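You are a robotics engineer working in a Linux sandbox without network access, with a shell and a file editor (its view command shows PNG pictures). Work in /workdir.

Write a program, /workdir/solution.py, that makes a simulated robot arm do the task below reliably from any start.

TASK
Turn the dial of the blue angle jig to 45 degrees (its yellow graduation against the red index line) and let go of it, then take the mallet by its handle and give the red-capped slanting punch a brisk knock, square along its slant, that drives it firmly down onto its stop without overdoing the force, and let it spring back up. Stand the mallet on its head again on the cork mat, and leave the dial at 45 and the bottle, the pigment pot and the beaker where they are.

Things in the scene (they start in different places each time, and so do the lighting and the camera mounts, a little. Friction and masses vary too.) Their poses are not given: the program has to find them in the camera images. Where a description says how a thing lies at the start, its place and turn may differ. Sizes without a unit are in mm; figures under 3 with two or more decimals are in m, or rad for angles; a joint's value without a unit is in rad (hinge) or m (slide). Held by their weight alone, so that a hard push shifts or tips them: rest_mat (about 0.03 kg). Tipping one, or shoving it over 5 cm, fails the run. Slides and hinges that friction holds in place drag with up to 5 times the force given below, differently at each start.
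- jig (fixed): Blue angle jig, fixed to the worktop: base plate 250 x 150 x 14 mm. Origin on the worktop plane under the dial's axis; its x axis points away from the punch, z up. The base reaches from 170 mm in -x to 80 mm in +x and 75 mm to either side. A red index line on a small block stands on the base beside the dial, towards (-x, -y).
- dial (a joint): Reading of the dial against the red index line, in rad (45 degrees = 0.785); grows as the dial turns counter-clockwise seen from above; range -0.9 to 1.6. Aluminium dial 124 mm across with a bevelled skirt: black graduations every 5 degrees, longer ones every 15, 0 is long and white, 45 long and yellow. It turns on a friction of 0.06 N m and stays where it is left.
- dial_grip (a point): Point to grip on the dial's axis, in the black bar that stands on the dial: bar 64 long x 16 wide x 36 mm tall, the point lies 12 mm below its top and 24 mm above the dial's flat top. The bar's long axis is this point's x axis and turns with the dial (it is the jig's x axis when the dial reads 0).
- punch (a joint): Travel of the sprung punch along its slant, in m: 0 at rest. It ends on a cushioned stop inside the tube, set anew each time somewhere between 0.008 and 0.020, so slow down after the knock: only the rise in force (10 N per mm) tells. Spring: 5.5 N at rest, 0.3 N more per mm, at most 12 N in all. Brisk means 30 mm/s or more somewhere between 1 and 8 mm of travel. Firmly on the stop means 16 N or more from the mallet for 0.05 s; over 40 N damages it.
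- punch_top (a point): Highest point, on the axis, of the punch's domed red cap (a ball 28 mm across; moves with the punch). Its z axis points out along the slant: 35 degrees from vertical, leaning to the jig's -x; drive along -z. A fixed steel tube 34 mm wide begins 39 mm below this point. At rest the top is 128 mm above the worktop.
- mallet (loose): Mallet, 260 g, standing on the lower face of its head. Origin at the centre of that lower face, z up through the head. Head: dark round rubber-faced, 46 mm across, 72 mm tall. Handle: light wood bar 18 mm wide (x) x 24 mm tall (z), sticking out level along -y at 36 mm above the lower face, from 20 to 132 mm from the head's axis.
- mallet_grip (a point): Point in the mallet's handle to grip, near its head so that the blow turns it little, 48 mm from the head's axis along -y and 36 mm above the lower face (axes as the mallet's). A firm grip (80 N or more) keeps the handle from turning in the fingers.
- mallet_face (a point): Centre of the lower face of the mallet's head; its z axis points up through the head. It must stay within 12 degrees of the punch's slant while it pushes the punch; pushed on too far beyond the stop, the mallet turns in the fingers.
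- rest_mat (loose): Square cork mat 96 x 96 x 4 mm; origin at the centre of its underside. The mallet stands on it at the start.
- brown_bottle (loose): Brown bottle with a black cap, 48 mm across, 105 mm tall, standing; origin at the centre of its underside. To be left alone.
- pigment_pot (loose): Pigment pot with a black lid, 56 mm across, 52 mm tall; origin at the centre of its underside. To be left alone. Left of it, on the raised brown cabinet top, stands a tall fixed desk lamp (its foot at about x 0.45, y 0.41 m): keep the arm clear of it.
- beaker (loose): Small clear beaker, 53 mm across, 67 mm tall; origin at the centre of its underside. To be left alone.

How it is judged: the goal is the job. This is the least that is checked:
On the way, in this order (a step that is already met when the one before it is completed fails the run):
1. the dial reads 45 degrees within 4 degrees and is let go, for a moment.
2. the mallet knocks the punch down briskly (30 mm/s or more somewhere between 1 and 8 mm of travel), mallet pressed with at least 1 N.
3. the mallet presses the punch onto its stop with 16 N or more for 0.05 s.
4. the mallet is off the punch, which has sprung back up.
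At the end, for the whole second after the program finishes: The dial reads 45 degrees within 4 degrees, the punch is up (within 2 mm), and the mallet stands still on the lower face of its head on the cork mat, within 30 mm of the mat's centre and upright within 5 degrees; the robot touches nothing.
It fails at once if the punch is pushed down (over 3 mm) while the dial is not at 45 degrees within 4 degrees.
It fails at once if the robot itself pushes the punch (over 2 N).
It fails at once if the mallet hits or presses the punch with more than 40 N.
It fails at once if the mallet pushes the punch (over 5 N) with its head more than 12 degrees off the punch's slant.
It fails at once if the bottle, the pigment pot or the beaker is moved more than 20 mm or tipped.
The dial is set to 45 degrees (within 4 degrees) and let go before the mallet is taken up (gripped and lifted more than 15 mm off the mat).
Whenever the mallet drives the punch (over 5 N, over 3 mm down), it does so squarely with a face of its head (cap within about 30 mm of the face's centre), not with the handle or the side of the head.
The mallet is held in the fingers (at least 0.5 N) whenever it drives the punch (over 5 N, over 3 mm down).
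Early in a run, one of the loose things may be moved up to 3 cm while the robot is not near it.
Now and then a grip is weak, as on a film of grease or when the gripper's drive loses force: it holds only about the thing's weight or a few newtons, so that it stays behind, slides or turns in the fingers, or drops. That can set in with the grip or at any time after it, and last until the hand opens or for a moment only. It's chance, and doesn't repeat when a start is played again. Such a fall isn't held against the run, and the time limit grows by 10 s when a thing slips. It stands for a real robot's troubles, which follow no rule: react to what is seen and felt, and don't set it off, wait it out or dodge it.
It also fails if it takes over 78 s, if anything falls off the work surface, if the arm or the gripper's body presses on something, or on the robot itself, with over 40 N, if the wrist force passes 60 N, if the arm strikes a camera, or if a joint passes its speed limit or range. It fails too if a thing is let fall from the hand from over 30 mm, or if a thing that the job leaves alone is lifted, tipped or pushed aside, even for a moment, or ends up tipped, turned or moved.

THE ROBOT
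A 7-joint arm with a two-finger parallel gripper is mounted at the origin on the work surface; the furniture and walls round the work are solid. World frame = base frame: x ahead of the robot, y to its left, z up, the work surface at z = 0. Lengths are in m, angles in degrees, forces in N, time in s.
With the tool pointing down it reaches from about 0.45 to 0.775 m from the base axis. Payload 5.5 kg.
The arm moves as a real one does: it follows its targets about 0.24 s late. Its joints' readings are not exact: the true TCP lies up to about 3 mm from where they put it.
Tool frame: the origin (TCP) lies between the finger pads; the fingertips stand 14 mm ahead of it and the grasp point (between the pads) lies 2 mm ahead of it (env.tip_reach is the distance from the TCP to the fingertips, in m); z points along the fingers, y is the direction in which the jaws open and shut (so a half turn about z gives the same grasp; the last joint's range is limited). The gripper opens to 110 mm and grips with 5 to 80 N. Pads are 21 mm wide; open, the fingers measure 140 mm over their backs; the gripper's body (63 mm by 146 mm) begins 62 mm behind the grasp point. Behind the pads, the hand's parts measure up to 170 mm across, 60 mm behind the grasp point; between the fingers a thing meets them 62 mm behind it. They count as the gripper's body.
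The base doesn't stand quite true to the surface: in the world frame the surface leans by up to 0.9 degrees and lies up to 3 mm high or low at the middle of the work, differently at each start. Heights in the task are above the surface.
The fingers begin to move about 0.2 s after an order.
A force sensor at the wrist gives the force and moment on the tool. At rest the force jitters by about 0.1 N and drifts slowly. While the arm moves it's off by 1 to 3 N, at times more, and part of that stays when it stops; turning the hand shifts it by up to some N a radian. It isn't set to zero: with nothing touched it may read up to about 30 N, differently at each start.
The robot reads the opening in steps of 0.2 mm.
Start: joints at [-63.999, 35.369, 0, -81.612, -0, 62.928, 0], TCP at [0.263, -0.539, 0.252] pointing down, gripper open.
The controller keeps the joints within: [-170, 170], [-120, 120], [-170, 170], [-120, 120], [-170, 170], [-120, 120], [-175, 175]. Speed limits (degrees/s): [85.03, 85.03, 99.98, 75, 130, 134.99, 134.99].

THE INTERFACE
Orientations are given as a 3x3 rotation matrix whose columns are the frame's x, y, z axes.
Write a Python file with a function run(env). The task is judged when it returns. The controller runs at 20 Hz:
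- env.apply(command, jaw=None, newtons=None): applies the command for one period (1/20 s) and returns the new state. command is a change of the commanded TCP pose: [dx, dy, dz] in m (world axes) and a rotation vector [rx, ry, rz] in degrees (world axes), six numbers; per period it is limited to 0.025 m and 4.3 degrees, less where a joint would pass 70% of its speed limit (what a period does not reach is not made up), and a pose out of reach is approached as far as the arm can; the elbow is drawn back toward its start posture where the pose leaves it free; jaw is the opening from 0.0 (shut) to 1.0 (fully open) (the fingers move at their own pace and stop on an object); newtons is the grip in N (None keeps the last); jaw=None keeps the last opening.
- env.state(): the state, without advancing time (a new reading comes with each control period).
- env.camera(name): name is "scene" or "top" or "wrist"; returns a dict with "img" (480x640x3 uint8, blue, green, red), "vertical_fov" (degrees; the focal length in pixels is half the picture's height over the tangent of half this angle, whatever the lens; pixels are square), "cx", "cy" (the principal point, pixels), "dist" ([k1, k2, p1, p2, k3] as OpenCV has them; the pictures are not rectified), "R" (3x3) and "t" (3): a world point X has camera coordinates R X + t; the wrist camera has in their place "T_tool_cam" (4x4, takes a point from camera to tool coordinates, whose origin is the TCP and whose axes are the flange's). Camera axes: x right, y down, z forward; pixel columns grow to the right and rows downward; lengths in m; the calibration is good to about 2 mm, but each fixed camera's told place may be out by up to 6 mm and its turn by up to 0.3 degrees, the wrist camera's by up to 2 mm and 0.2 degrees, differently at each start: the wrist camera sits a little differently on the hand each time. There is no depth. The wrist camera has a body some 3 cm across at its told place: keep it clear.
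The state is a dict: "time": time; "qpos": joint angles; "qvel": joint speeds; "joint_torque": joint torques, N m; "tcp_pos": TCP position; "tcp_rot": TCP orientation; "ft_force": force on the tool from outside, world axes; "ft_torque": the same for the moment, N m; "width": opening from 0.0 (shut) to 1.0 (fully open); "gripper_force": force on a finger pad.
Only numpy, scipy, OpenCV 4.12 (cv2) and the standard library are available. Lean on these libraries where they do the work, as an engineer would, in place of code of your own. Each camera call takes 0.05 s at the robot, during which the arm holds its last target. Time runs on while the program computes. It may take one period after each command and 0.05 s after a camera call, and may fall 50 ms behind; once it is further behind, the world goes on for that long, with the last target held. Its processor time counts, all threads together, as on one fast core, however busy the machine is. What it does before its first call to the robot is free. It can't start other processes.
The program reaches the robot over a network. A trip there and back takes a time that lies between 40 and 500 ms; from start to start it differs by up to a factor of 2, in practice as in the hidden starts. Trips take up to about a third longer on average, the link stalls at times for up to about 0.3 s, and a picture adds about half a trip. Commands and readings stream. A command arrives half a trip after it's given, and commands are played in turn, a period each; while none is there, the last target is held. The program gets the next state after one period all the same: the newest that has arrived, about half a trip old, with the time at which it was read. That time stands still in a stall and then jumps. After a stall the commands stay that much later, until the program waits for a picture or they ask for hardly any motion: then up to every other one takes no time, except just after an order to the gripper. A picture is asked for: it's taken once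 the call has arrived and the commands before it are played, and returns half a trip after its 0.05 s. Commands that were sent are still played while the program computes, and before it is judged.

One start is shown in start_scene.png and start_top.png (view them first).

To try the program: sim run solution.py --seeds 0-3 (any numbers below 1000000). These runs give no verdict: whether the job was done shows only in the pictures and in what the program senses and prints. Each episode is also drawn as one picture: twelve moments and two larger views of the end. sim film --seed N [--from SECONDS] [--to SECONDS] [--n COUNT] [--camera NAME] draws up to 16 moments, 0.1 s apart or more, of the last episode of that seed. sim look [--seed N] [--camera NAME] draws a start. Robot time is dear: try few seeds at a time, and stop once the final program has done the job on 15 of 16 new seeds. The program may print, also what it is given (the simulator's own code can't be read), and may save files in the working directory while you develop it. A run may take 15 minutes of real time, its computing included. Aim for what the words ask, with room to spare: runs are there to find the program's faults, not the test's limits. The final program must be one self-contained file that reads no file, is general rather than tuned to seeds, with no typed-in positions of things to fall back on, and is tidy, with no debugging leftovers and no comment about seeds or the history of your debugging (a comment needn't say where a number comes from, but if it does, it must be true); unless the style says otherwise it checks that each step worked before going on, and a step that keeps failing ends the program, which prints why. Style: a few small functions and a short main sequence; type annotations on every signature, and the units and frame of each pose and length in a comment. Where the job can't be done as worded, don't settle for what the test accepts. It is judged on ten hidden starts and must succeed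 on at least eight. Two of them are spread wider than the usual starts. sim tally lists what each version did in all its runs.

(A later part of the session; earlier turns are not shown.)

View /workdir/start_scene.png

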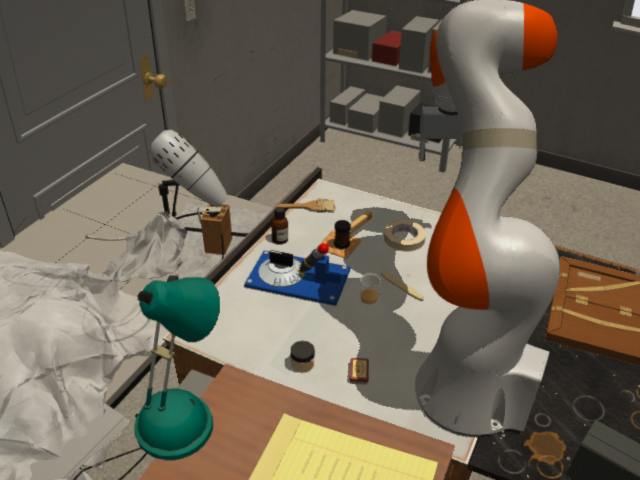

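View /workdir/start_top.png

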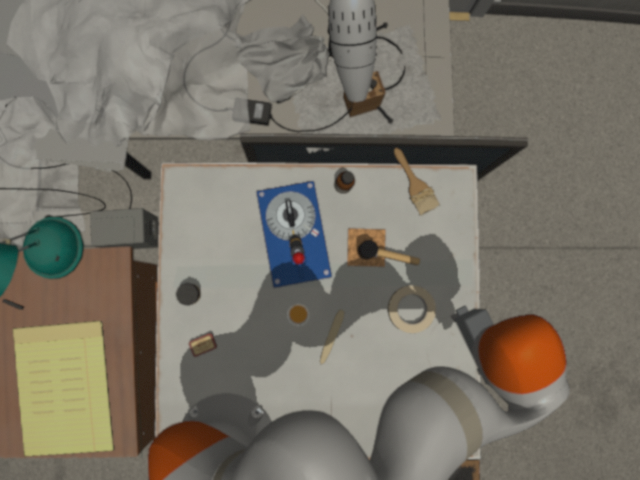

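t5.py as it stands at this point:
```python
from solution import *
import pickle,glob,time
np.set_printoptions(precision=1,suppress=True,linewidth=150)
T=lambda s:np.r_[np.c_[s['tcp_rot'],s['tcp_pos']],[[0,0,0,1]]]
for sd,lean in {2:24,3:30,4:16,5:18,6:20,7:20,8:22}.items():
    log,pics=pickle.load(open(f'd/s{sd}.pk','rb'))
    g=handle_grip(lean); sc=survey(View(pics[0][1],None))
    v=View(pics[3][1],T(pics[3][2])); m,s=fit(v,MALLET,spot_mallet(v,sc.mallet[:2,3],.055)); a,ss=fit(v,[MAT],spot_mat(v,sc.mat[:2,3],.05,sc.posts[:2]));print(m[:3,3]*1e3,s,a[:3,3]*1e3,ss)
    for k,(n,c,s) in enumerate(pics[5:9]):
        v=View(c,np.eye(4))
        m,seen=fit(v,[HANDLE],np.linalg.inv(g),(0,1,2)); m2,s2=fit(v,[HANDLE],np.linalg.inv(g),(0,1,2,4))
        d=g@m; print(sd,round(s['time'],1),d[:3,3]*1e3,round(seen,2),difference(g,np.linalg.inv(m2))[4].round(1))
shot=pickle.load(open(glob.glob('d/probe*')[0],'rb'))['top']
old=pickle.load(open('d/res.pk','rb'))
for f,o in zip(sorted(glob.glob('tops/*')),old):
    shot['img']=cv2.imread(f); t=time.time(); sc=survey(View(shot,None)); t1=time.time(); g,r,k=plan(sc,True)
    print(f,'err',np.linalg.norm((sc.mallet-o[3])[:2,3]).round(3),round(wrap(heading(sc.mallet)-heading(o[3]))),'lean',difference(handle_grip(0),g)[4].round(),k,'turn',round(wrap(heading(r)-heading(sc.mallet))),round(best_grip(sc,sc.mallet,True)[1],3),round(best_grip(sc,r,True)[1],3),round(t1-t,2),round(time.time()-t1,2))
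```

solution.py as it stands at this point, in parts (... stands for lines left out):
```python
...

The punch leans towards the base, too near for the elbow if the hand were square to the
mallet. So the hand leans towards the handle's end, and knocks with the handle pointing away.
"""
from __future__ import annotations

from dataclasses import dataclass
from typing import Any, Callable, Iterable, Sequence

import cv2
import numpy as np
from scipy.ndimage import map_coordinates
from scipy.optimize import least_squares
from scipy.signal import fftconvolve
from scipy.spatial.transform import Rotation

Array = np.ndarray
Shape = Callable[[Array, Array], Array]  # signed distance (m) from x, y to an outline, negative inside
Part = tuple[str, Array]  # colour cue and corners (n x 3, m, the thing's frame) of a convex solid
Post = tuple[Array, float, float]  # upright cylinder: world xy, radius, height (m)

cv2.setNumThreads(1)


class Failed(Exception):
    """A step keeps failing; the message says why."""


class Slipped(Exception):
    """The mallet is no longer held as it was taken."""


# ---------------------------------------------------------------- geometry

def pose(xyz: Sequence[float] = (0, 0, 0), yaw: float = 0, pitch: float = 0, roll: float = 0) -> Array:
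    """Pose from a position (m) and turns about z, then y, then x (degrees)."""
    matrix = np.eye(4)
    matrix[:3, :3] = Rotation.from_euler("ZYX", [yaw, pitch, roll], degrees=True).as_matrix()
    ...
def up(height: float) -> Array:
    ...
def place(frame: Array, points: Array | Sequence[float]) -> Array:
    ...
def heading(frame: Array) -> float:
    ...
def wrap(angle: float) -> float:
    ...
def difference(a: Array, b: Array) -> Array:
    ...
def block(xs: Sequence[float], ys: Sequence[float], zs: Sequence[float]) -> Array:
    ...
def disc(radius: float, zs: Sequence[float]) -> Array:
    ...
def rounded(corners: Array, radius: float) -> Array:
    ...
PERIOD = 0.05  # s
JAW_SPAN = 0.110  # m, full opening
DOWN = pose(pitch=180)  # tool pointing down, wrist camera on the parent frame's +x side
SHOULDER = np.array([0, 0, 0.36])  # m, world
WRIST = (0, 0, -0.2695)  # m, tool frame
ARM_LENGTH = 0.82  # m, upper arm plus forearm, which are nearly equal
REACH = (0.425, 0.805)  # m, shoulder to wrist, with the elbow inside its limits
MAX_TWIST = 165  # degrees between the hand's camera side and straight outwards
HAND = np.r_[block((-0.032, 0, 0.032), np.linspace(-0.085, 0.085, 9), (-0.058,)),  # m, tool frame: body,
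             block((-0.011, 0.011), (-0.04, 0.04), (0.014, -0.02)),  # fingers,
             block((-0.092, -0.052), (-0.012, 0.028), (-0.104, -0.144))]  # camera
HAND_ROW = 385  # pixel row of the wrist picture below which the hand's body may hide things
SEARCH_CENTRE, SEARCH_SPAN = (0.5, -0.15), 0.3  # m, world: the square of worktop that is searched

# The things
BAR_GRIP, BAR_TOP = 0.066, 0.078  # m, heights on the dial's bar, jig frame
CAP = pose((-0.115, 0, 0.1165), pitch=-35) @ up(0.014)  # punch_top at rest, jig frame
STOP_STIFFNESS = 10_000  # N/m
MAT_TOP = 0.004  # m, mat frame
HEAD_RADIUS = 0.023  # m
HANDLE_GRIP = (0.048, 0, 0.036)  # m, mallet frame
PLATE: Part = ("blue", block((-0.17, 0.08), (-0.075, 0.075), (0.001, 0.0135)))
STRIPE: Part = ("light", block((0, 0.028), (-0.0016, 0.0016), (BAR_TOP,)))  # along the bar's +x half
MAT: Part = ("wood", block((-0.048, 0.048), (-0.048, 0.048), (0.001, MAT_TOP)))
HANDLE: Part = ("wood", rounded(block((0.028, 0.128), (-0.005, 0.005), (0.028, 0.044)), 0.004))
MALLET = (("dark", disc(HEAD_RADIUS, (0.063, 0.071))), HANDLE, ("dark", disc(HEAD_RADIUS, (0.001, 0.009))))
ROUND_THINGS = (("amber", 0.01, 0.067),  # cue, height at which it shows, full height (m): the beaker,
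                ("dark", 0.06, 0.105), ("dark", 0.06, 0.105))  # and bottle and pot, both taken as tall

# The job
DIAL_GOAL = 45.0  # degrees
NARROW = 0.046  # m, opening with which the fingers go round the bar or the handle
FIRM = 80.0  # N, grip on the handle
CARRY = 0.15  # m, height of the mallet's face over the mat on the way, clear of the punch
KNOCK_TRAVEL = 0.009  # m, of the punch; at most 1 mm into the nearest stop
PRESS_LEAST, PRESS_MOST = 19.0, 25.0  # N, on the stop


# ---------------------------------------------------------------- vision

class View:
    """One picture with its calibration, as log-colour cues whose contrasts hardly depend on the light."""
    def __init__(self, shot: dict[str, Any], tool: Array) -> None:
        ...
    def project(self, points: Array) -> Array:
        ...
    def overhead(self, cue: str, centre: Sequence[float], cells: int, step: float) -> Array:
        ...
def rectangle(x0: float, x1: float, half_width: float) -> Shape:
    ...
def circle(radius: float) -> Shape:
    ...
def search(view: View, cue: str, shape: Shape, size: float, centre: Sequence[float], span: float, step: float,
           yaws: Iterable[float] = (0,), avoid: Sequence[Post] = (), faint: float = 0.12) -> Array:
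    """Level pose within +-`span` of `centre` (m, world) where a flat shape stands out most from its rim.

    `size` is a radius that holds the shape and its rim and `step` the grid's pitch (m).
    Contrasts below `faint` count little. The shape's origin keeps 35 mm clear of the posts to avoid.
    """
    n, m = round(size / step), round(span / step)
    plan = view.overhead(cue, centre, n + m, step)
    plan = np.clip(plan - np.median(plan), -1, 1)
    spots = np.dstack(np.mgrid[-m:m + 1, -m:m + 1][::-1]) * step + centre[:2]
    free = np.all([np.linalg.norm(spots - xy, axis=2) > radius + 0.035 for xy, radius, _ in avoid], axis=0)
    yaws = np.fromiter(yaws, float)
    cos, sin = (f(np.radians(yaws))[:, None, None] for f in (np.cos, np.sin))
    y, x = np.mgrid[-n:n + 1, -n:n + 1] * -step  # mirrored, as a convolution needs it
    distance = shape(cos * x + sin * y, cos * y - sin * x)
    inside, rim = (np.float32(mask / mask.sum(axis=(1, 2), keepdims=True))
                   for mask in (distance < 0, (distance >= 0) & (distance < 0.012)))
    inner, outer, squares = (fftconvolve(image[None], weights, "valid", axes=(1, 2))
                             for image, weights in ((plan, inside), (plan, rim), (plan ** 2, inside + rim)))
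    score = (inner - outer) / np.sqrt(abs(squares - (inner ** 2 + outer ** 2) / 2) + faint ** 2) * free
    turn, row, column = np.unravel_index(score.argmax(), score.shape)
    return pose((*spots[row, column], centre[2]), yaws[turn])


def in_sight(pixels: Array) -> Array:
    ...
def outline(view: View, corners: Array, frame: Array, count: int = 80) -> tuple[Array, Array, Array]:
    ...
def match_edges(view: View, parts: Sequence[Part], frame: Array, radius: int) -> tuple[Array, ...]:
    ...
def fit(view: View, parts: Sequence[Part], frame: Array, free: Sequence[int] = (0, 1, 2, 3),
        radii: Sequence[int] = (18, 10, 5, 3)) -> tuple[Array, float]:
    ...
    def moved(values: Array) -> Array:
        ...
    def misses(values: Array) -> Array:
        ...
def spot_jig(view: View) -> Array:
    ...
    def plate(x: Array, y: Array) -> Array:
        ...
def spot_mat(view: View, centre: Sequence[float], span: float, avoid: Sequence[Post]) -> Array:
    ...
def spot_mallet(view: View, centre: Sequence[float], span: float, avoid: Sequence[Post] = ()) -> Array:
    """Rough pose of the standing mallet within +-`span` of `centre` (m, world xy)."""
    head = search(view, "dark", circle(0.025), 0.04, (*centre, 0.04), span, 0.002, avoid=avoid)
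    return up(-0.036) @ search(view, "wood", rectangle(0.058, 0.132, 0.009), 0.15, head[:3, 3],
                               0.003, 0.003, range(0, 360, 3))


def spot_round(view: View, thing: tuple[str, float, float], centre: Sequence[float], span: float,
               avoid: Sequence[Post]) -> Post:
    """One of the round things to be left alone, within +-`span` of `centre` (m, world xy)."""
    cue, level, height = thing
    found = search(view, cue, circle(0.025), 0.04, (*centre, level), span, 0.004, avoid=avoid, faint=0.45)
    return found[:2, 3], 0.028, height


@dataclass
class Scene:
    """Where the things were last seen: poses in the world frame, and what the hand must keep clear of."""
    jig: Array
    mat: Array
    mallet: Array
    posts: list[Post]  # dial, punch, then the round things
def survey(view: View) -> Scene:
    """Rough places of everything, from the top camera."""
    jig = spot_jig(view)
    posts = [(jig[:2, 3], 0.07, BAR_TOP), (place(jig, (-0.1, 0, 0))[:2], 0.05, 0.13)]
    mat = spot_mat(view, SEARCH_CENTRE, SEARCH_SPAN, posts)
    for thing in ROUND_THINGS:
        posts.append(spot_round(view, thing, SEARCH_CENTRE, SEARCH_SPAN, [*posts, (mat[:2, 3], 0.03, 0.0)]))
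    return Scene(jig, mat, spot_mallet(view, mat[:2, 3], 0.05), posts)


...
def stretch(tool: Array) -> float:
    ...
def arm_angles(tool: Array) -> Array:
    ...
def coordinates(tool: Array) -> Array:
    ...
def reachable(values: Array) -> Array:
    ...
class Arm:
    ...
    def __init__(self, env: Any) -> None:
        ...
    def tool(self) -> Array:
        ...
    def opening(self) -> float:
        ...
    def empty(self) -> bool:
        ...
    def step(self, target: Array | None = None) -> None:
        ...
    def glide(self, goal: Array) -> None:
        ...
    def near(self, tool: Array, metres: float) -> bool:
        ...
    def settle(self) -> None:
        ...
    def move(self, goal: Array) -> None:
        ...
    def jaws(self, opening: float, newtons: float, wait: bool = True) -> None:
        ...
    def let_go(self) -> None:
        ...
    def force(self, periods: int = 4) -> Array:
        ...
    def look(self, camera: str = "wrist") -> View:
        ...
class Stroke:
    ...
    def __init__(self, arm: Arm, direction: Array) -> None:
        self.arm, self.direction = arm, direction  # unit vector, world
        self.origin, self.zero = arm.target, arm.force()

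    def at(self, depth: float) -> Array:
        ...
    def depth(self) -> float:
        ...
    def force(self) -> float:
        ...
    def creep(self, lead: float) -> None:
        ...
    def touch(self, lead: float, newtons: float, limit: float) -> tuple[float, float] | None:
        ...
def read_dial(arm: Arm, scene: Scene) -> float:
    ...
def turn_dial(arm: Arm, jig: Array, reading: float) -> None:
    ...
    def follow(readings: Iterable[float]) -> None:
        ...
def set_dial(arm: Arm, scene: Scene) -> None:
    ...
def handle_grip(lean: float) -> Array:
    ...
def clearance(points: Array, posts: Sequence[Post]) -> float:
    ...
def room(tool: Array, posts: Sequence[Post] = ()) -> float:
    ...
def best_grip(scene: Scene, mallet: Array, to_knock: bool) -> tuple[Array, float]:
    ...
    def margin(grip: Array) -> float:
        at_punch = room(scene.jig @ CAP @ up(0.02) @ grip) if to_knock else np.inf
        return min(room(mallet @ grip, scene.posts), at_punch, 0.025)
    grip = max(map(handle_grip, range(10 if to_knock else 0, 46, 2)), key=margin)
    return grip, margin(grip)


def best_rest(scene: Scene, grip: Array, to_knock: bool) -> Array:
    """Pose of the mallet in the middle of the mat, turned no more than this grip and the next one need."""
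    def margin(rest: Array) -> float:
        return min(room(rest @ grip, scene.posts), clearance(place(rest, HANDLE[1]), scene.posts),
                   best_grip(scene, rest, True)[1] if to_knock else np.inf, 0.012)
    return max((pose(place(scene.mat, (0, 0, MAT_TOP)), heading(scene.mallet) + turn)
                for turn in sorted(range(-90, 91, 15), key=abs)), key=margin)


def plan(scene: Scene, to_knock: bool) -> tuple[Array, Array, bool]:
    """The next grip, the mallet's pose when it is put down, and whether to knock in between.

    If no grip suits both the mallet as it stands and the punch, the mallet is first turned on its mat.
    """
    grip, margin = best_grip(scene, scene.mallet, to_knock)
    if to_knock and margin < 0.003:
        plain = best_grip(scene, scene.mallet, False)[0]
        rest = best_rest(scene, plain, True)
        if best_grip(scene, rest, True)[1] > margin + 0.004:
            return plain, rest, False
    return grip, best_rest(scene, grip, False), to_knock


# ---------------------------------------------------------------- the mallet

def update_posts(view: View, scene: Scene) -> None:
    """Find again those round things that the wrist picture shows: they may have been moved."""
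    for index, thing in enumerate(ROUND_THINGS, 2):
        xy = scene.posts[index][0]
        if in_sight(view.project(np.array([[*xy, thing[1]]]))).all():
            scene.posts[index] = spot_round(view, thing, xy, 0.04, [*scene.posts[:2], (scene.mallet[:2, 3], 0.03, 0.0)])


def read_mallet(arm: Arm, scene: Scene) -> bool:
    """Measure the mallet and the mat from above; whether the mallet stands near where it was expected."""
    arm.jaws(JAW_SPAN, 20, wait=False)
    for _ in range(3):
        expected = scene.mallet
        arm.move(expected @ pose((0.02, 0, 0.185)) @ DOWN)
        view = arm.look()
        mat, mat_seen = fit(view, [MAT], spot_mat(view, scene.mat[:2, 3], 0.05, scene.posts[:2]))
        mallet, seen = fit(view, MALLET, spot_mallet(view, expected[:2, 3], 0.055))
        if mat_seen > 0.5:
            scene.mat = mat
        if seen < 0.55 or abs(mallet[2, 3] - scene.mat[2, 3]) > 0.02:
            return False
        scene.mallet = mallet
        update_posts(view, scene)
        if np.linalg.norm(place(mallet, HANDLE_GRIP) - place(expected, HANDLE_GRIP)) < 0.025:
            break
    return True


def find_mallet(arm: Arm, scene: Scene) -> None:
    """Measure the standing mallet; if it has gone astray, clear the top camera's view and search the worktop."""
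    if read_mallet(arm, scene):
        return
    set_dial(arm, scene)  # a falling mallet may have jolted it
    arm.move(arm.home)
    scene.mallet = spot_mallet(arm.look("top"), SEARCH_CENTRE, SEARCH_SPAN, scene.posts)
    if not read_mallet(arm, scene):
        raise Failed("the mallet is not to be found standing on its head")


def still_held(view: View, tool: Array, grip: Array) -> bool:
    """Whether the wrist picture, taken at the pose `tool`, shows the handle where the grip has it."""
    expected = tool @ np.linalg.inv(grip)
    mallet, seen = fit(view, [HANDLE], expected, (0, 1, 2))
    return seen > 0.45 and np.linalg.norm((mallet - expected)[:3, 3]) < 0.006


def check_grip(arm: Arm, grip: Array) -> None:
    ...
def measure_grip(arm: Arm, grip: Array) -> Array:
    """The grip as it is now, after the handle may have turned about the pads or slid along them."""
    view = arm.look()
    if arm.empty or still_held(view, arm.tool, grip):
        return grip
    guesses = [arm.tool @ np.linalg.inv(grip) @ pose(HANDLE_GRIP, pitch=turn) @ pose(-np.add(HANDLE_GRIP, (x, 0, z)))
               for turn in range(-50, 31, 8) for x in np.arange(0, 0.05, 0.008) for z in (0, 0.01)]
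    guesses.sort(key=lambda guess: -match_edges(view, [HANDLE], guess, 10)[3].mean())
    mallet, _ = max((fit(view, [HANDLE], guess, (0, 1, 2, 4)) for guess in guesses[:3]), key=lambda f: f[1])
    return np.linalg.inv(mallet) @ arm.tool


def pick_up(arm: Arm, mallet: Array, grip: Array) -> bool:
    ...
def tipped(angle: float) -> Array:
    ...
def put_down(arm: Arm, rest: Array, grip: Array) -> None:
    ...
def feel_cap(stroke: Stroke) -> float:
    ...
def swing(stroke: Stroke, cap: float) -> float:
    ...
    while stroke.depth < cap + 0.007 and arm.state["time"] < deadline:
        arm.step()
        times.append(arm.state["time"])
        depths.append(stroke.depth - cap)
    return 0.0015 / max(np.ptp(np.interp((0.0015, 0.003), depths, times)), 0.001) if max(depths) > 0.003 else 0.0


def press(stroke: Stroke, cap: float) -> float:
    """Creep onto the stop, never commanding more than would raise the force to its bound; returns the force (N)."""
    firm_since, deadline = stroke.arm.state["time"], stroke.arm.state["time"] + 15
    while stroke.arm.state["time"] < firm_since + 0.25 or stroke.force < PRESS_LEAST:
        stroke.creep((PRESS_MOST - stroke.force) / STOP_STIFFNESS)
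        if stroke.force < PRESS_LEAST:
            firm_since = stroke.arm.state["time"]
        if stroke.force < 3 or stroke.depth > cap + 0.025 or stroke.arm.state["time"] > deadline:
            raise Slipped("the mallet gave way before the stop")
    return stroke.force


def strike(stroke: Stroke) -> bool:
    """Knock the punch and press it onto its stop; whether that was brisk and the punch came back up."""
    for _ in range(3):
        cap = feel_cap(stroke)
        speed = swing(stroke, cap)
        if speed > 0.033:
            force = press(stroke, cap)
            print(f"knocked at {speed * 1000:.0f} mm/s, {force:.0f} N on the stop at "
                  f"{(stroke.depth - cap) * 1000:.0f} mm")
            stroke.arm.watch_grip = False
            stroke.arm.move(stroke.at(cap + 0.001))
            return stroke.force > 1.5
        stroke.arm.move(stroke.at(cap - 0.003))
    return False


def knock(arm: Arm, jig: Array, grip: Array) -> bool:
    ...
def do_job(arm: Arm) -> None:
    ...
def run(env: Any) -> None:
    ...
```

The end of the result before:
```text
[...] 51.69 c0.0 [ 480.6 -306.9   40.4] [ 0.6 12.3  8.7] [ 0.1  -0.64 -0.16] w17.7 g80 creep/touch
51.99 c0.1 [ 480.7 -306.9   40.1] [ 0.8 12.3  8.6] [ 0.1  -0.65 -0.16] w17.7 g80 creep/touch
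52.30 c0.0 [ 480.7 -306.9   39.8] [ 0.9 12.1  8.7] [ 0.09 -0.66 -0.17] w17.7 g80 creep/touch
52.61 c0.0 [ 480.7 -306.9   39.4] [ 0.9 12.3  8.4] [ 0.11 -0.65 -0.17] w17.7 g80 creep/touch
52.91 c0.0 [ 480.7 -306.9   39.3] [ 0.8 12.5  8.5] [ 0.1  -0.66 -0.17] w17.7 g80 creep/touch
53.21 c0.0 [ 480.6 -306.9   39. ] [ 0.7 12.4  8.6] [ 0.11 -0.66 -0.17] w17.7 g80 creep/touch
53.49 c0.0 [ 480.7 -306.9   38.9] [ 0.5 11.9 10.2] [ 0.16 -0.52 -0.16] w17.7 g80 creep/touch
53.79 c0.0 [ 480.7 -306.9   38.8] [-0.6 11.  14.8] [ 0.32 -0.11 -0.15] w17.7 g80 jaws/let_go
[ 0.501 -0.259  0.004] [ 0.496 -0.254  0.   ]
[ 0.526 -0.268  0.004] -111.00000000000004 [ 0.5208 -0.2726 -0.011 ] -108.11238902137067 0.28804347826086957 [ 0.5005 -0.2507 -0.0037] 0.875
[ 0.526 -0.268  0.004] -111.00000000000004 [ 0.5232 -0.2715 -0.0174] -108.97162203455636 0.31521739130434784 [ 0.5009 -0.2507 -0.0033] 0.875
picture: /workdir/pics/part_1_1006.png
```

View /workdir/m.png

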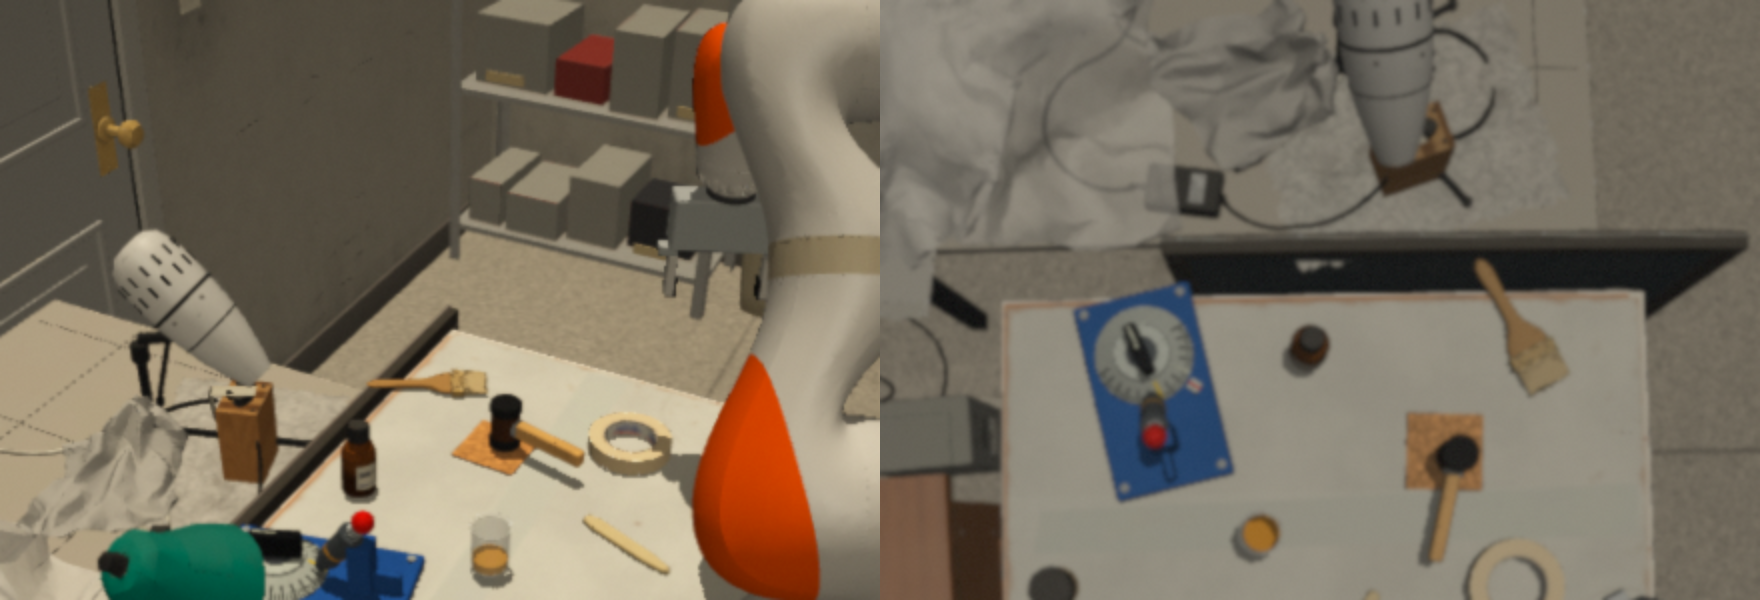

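```bash
cd /workdir; python3 - <<'E'
s=open('solution.py').read()
def rep(a,b):
    global s
    assert s.count(a)==1,a
    s=s.replace(a,b)
rep("    plan = np.clip(plan - np.median(plan), -1, 1)\n","    plan -= plan.mean()\n")
rep("        self.origin, self.zero = arm.target, arm.force()\n","        self.zero = arm.force(5)\n        self.origin = arm.target = arm.tool  # at rest and free, so whatever offset is left cancels\n")
a=s.index("def press("); b=s.index("def strike(")
s=s[:a]+'''def press(stroke: Stroke, cap: float) -> float:
    """Creep onto the stop, never commanding more than would raise the force to its bound; returns the force (N)."""
    arm = stroke.arm
    began = firm_since = arm.state["time"]
    while arm.state["time"] < firm_since + 0.25:
        share = (arm.state["time"] - began) / PRESS_TIME
        if stroke.force < 3 or stroke.depth > cap + 0.025 or share > 1:
            raise Slipped("the mallet gave way before the stop")
        stroke.creep((np.interp(share, (0, 1), PRESS_BOUND) - stroke.force) / STOP_STIFFNESS)
        if stroke.force < PRESS_LEAST:
            firm_since = arm.state["time"]
    return stroke.force


'''+s[b:]
rep("PRESS_LEAST, PRESS_MOST = 19.0, 25.0  # N, on the stop","PRESS_LEAST = 19.0  # N, on the stop\nPRESS_BOUND, PRESS_TIME = (24.0, 31.0), 14.0  # N, s: the bound on the force rises slowly so that the press cannot stall")
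rep('''        mallet, seen = fit(view, MALLET, spot_mallet(view, expected[:2, 3], 0.055))
''','''        guesses = spot_mallet(view, expected[:2, 3], 0.055), expected
        mallet, seen = max((fit(view, MALLET, guess) for guess in guesses), key=lambda found: found[1])
''')
rep("key=lambda f: f[1]","key=lambda found: found[1]")
rep("np.linspace(-0.085, 0.085, 9)","np.linspace(-0.076, 0.076, 9)")
a=s.index("def best_rest("); b=s.index("def plan(")
s=s[:a]+'''def best_rest(scene: Scene, grip: Array, to_knock: bool) -> Array:
    """Pose of the mallet on the mat, turned and off centre no more than this grip and the next one need."""
    def margin(rest: Array) -> float:
        return min(room(rest @ grip, scene.posts), clearance(place(rest, HANDLE[1]), scene.posts),
                   best_grip(scene, rest, True)[1] if to_knock else np.inf, 0.015 if to_knock else 0.008)
    centre = place(scene.mat, (0, 0, MAT_TOP))
    return max((pose(centre, heading(scene.mallet) + turn) @ pose((0, aside, 0))
                for turn in sorted(range(-90, 91, 15), key=abs) for aside in (0, -0.014, 0.014)), key=margin)


'''+s[b:]
rep("> margin + 0.004","> margin + 0.008")
open('solution.py','w').write(s)
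E
cat > reg.py <<'E'
from solution import *
import pickle,glob,time,sys
np.set_printoptions(precision=0,suppress=True,linewidth=170)
T=lambda s:np.r_[np.c_[s['tcp_rot'],s['tcp_pos']],[[0,0,0,1]]]
out=[];rng=np.random.default_rng(0)
for f in sorted(glob.glob('d/s*.pk')):
    log,pics=pickle.load(open(f,'rb')); sc=survey(View(pics[0][1],None)); ts=[l[3]['time'] for l in log]; line=f[3:-3]; first=True;lean=None
    for n,c,s in pics[1:]:
        if n!='wrist': continue
        w=log[np.searchsorted(ts,s['time'])-1][4]; v=View(c,T(s))
        if 'read_mallet' in w:
            e=T(s)@np.linalg.inv(pose((.02,0,.185))@DOWN); m0=spot_mallet(v,e[:2,3]+rng.uniform(-.025,.025,2),.055); m,se=fit(v,MALLET,m0); a,sa=fit(v,[MAT],spot_mat(v,sc.mat[:2,3],.05,sc.posts[:2]))
            line+=f" M{se:.2f}/{sa:.2f}({np.linalg.norm((m-m0)[:2,3])*1e3:.0f})"
            if first:
                first=False; old=list(sc.posts); sc.mallet=m; update_posts(v,sc); im=c['img'].copy()
                for P,col in((old,(255,0,0)),(sc.posts,(0,255,0))):
                    for xy,r,h in P[2:]:
                        for z,rr in((0,.024),(h,.016)):
                            u=v.project(disc(rr,[z])+[*xy,0])
                            if abs(u).max()<900: cv2.polylines(im,[u.astype(np.int32)],True,col,2)
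                out.append(cv2.resize(im,(384,288),interpolation=cv2.INTER_AREA))
        elif 'pick_up' in w or ('knock' in w and 'put_down' not in w) or 'put_down' in w:
            if 'pick_up' in w: lean=np.degrees(np.arccos(-T(s)[2,2]))
            if lean is None: continue
            e=T(s)@np.linalg.inv(handle_grip(lean)); m,se=fit(v,[HANDLE],e,(0,1,2)); line+=f" h{se:.2f}({np.linalg.norm((m-e)[:3,3])*1e3:.1f})"
        elif 'read_dial' in w:
            j,se=fit(v,[PLATE],sc.jig,radii=(30,20,10,5,3)); line+=f" J{se:.2f}"; sc.jig=j
    print(line)
while len(out)%5: out.append(out[0]*0)
cv2.imwrite('m.png',np.vstack([np.hstack(out[i:i+5]) for i in range(0,len(out),5)]))
E
python3 reg.py; python3 t5.py 2>&1 | grep tops | awk '$3>0.012 || $7=="False" || $9!=0 || $10<0.015'
```

View /workdir/m.png

View /workdir/pics/part_1_1006.png

```text
1000 J0.99 J0.96 M0.88/0.88(9) h0.68(2.8) h0.75(3.1) h0.72(2.5) h0.57(2.7) M0.90/0.86(10)
1001 J1.00 J0.99 M0.89/0.94(6) h0.76(3.0) h0.78(2.8) h0.69(3.1) h0.59(2.9) M0.87/0.86(10)
1002 J0.96 J0.96 M0.91/0.85(7) h0.71(2.4) h0.79(2.8) h0.64(2.3) h0.59(2.3) M0.89/0.84(7)
1003 J0.97 J0.97 M0.87/0.84(9) h0.66(2.5) h0.81(2.6) h0.70(2.8) h0.66(2.3) M0.86/0.82(9) M0.88/0.85(5) h0.62(3.7) h0.79(3.6)
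1004 J0.96 J0.97 M0.88/0.84(7) h0.69(2.7) h0.80(2.4) h0.69(2.2) h0.62(1.9) M0.88/0.85(11)
1005 J1.00 J0.97 M0.90/0.88(11) J0.97 M0.90/0.88(10)
1006 J0.96 J0.99 M0.90/0.86(5) h0.80(2.3) h0.64(2.3) h0.74(2.3) M0.89/0.85(10) h0.79(2.9) h0.65(2.8) h0.70(3.2) M0.88/0.88(11) h0.70(4.3) h0.82(4.4) h0.69(4.6) h0.54(4.2) M0.86/0.89(11)
1007 J0.95 J0.96 M0.87/0.88(6) h0.72(3.6) h0.79(3.8) h0.72(4.1) h0.53(3.3) M0.89/0.86(8)
102 J0.99 J0.97 M0.90/0.89(7) M0.90/0.86(7) h0.82(1.9) h0.65(1.7) h0.70(2.2) M0.89/0.84(5) h0.70(3.0) h0.76(3.0) h0.60(3.1) h0.60(3.1) M0.87/0.86(6)
112 J0.96 J0.97 M0.89/0.86(6) h0.71(2.9) h0.20(9.6) h0.25(6.9) M0.91/0.89(7) h0.74(2.6) h0.82(2.7) h0.72(2.8) h0.66(2.6) M0.90/0.86(7)
141 J0.96 J0.96 M0.90/0.82(8) h0.69(2.7) h0.68(3.4) h0.65(2.3) h0.53(3.1) M0.89/0.84(8)
143 J0.97 J0.99 M0.91/0.95(5) h0.76(2.3) h0.79(2.2) h0.72(2.1) h0.57(2.3) M0.89/0.86(9)
2 M0.89/0.82(8) h0.74(2.5) h0.64(2.5) h0.81(2.8) M0.89/0.85(8)
3 J0.97 J0.99 M0.91/0.89(11) h0.75(2.2) h0.11(4.4) M0.38/1.00(14) J0.97 M0.20/0.51(10)
4 M0.87/0.82(9) h0.78(2.1) h0.68(2.2) h0.82(2.1) M0.88/0.79(11)
5 M0.87/0.78(5) h0.76(1.6) h0.01(10.3)
6 M0.92/0.84(9) h0.79(1.2) h0.69(1.2) h0.81(1.8) M0.89/0.85(14)
7 J0.99 J0.99 M0.89/0.90(8) h0.62(2.7) h0.16(18.4) h0.23(17.7) h0.15(15.8) M0.90/0.89(9) h0.62(2.4) h0.66(2.6) h0.68(1.8) h0.38(3.7) M0.90/0.90(7)
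8 M0.90/0.79(7) h0.75(3.5) h0.61(3.7) h0.80(3.6) M0.90/0.82(7)
tops/102.png err 0.005 -2 lean 0.0 False turn 0 -0.002 0.024 0.41 0.17
tops/105.png err 0.003 3 lean 0.0 False turn 15 0.001 0.02 0.54 0.17
tops/125.png err 0.003 1 lean 18.0 False turn -15 -0.003 0.023 0.54 0.26
tops/140.png err 0.004 -1 lean 0.0 False turn 0 0.0 0.018 0.37 0.16
tops/141.png err 0.004 0 lean 0.0 False turn 30 -0.015 0.025 0.65 0.16
tops/149.png err 0.003 -2 lean 0.0 False turn 15 -0.028 0.021 0.39 0.17
tops/158.png err 0.003 1 lean 18.0 True turn 15 0.007 0.025 0.39 0.02
```

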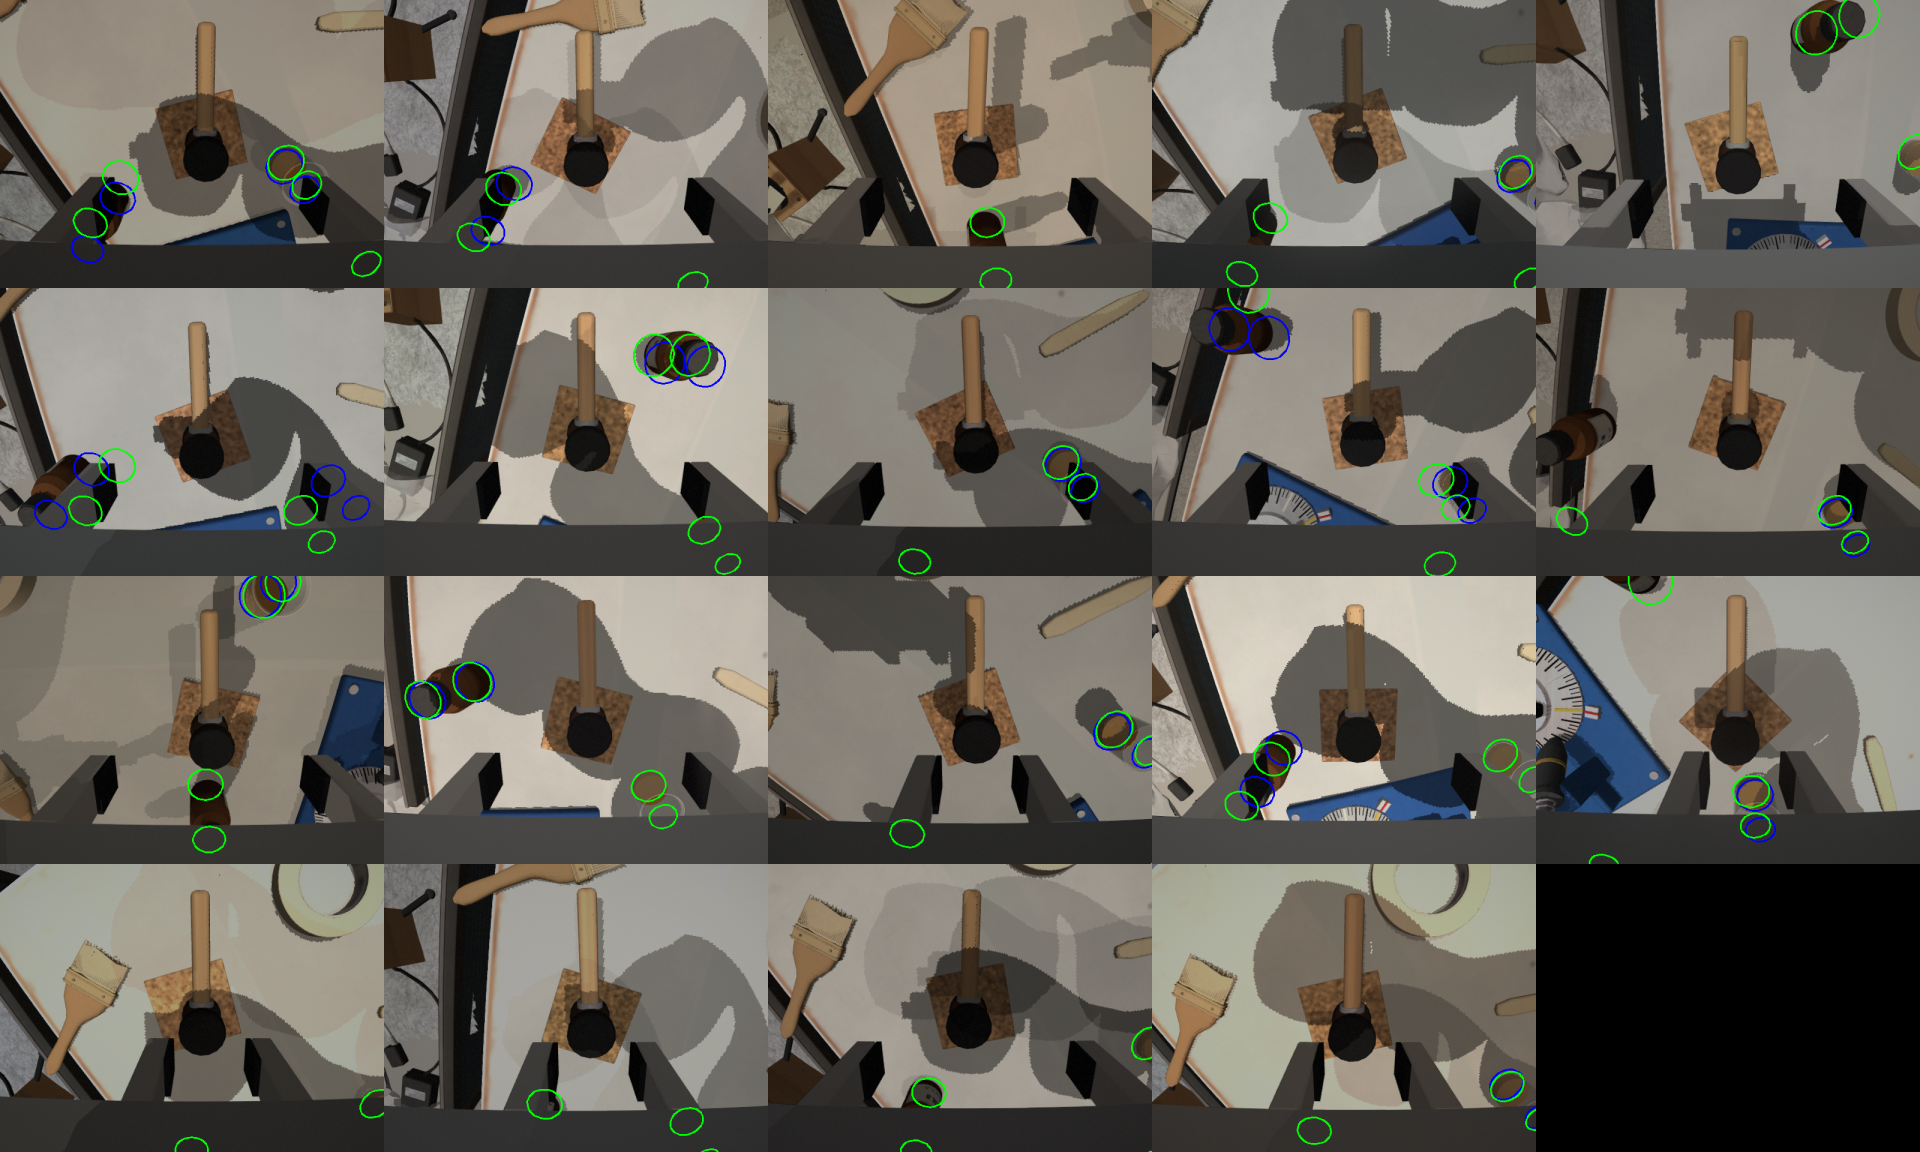

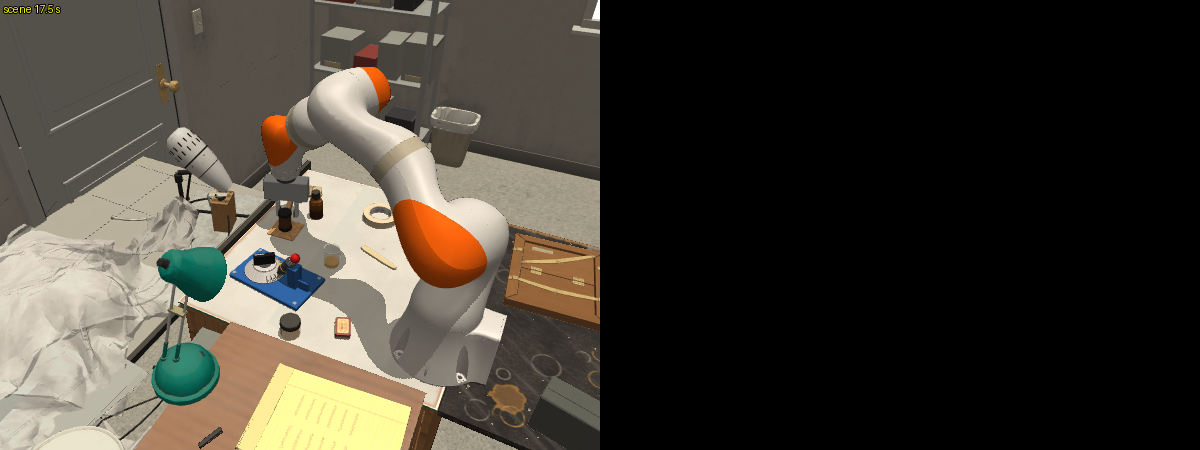

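```bash
cd /workdir; python3 - <<'E'
s=open('solution.py').read()
def rep(a,b):
    global s
    assert s.count(a)==1,a
    s=s.replace(a,b)
a=s.index("ROUND_THINGS = "); b=s.index("\n# The job")
s=s[:a]+'''BEAKER = Round("amber", 0.01, 0.067, [("amber", disc(0.024, (0.003, 0.012)))])
BOTTLE = Round("dark", 0.06, 0.105, [("dark", disc(0.016, (0.09, 0.105))), ("dark", disc(0.024, (0.002, 0.07)))])
ROUND_THINGS = BEAKER, BOTTLE, BOTTLE  # from above the pot looks like the bottle, and is given as much room
'''+s[b:]
rep("cv2.setNumThreads(1)\n\n",'''cv2.setNumThreads(1)


class Round(NamedTuple):
    """A round thing to be left alone."""
    cue: str
    level: float  # m, height at which the cue shows from above
    height: float  # m
    parts: Sequence[Part]

''')
rep("Iterable, Sequence","Iterable, NamedTuple, Sequence")
a=s.index("def spot_round("); b=s.index("@dataclass")
s=s[:a]+'''def spot_round(view: View, thing: Round, centre: Sequence[float], span: float, avoid: Sequence[Post]) -> Array:
    """Rough pose of a round thing's underside within +-`span` of `centre` (m, world xy)."""
    return up(-thing.level) @ search(view, thing.cue, circle(0.025), 0.04, (*centre, thing.level), span, 0.004,
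                                     avoid=avoid, faint=0.45)


'''+s[b:]
rep('''        posts.append(spot_round(view, thing, SEARCH_CENTRE, SEARCH_SPAN, [*posts, (mat[:2, 3], 0.03, 0.0)]))
''','''        found = spot_round(view, thing, SEARCH_CENTRE, SEARCH_SPAN, [*posts, (mat[:2, 3], 0.03, 0.0)])
        posts.append((found[:2, 3], 0.028, thing.height))
''')
a=s.index("def update_posts("); b=s.index("def read_mallet(")
s=s[:a]+'''def update_posts(view: View, scene: Scene) -> None:
    """Measure again those round things that the wrist picture shows clearly: they may have been moved."""
    for index, thing in enumerate(ROUND_THINGS, 2):
        xy, radius, height = scene.posts[index]
        if in_sight(view.project(np.array([[*xy, thing.level]]))).all():
            guess = spot_round(view, thing, xy, 0.04, [(scene.mallet[:2, 3], 0.03, 0.0)])
            found, seen = fit(view, thing.parts, guess, (0, 1))
            print('post',index,round(seen,2),(found[:2,3]-xy)*1e3)
            if seen > 0.55:
                scene.posts[index] = found[:2, 3], radius, height


'''+s[b:]
rep("seen > 0.45 and np.linalg.norm((mallet - expected)[:3, 3]) < 0.006","seen > 0.36 and np.linalg.norm((mallet - expected)[:3, 3]) < 0.0075")
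open('solution.py','w').write(s)
E
python3 reg.py | cut -c1-40
```

View /workdir/m.png

```text
post 2 0.7 [-2. -4.]
post 3 0.25 [-23. -26.]
1000 J0.99 J0.96 M0.88/0.88(9) h0.68(2.8
post 4 0.31 [20.  8.]
1001 J1.00 J0.99 M0.89/0.94(6) h0.76(3.0
1002 J0.96 J0.96 M0.91/0.85(7) h0.71(2.4
post 2 0.49 [-8.  5.]
1003 J0.97 J0.97 M0.87/0.84(9) h0.66(2.5
post 3 0.5 [11.  3.]
1004 J0.96 J0.97 M0.88/0.84(7) h0.69(2.7
post 2 0.25 [49. 32.]
post 4 0.18 [-43.  -4.]
1005 J1.00 J0.97 M0.90/0.88(11) J0.97 M0
post 3 0.49 [ 8. -6.]
1006 J0.96 J0.99 M0.90/0.86(5) h0.80(2.3
post 2 0.61 [-1. -1.]
1007 J0.95 J0.96 M0.87/0.88(6) h0.72(3.6
post 2 0.12 [29.  3.]
post 4 0.05 [ 32. -43.]
102 J0.99 J0.97 M0.90/0.89(7) M0.90/0.86
post 2 0.25 [6. 5.]
112 J0.96 J0.97 M0.89/0.86(6) h0.71(2.9)
post 2 0.68 [1. 4.]
141 J0.96 J0.96 M0.90/0.82(8) h0.69(2.7)
post 2 0.93 [ 2. -1.]
post 3 0.59 [ 4. -0.]
143 J0.97 J0.99 M0.91/0.95(5) h0.76(2.3)
post 2 0.93 [-3. -1.]
2 M0.89/0.82(8) h0.74(2.5) h0.64(2.5) h0
post 2 0.69 [2. 3.]
post 3 0.55 [8. 1.]
3 J0.97 J0.99 M0.91/0.89(11) h0.75(2.2) 
post 2 0.71 [ 7. -2.]
4 M0.87/0.82(9) h0.78(2.1) h0.68(2.2) h0
5 M0.87/0.78(5) h0.76(1.6) h0.01(10.3)
6 M0.92/0.84(9) h0.79(1.2) h0.69(1.2) h0
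7 J0.99 J0.99 M0.89/0.90(8) h0.62(2.7) h
post 2 0.56 [1. 5.]
8 M0.90/0.79(7) h0.75(3.5) h0.61(3.7) h0
```

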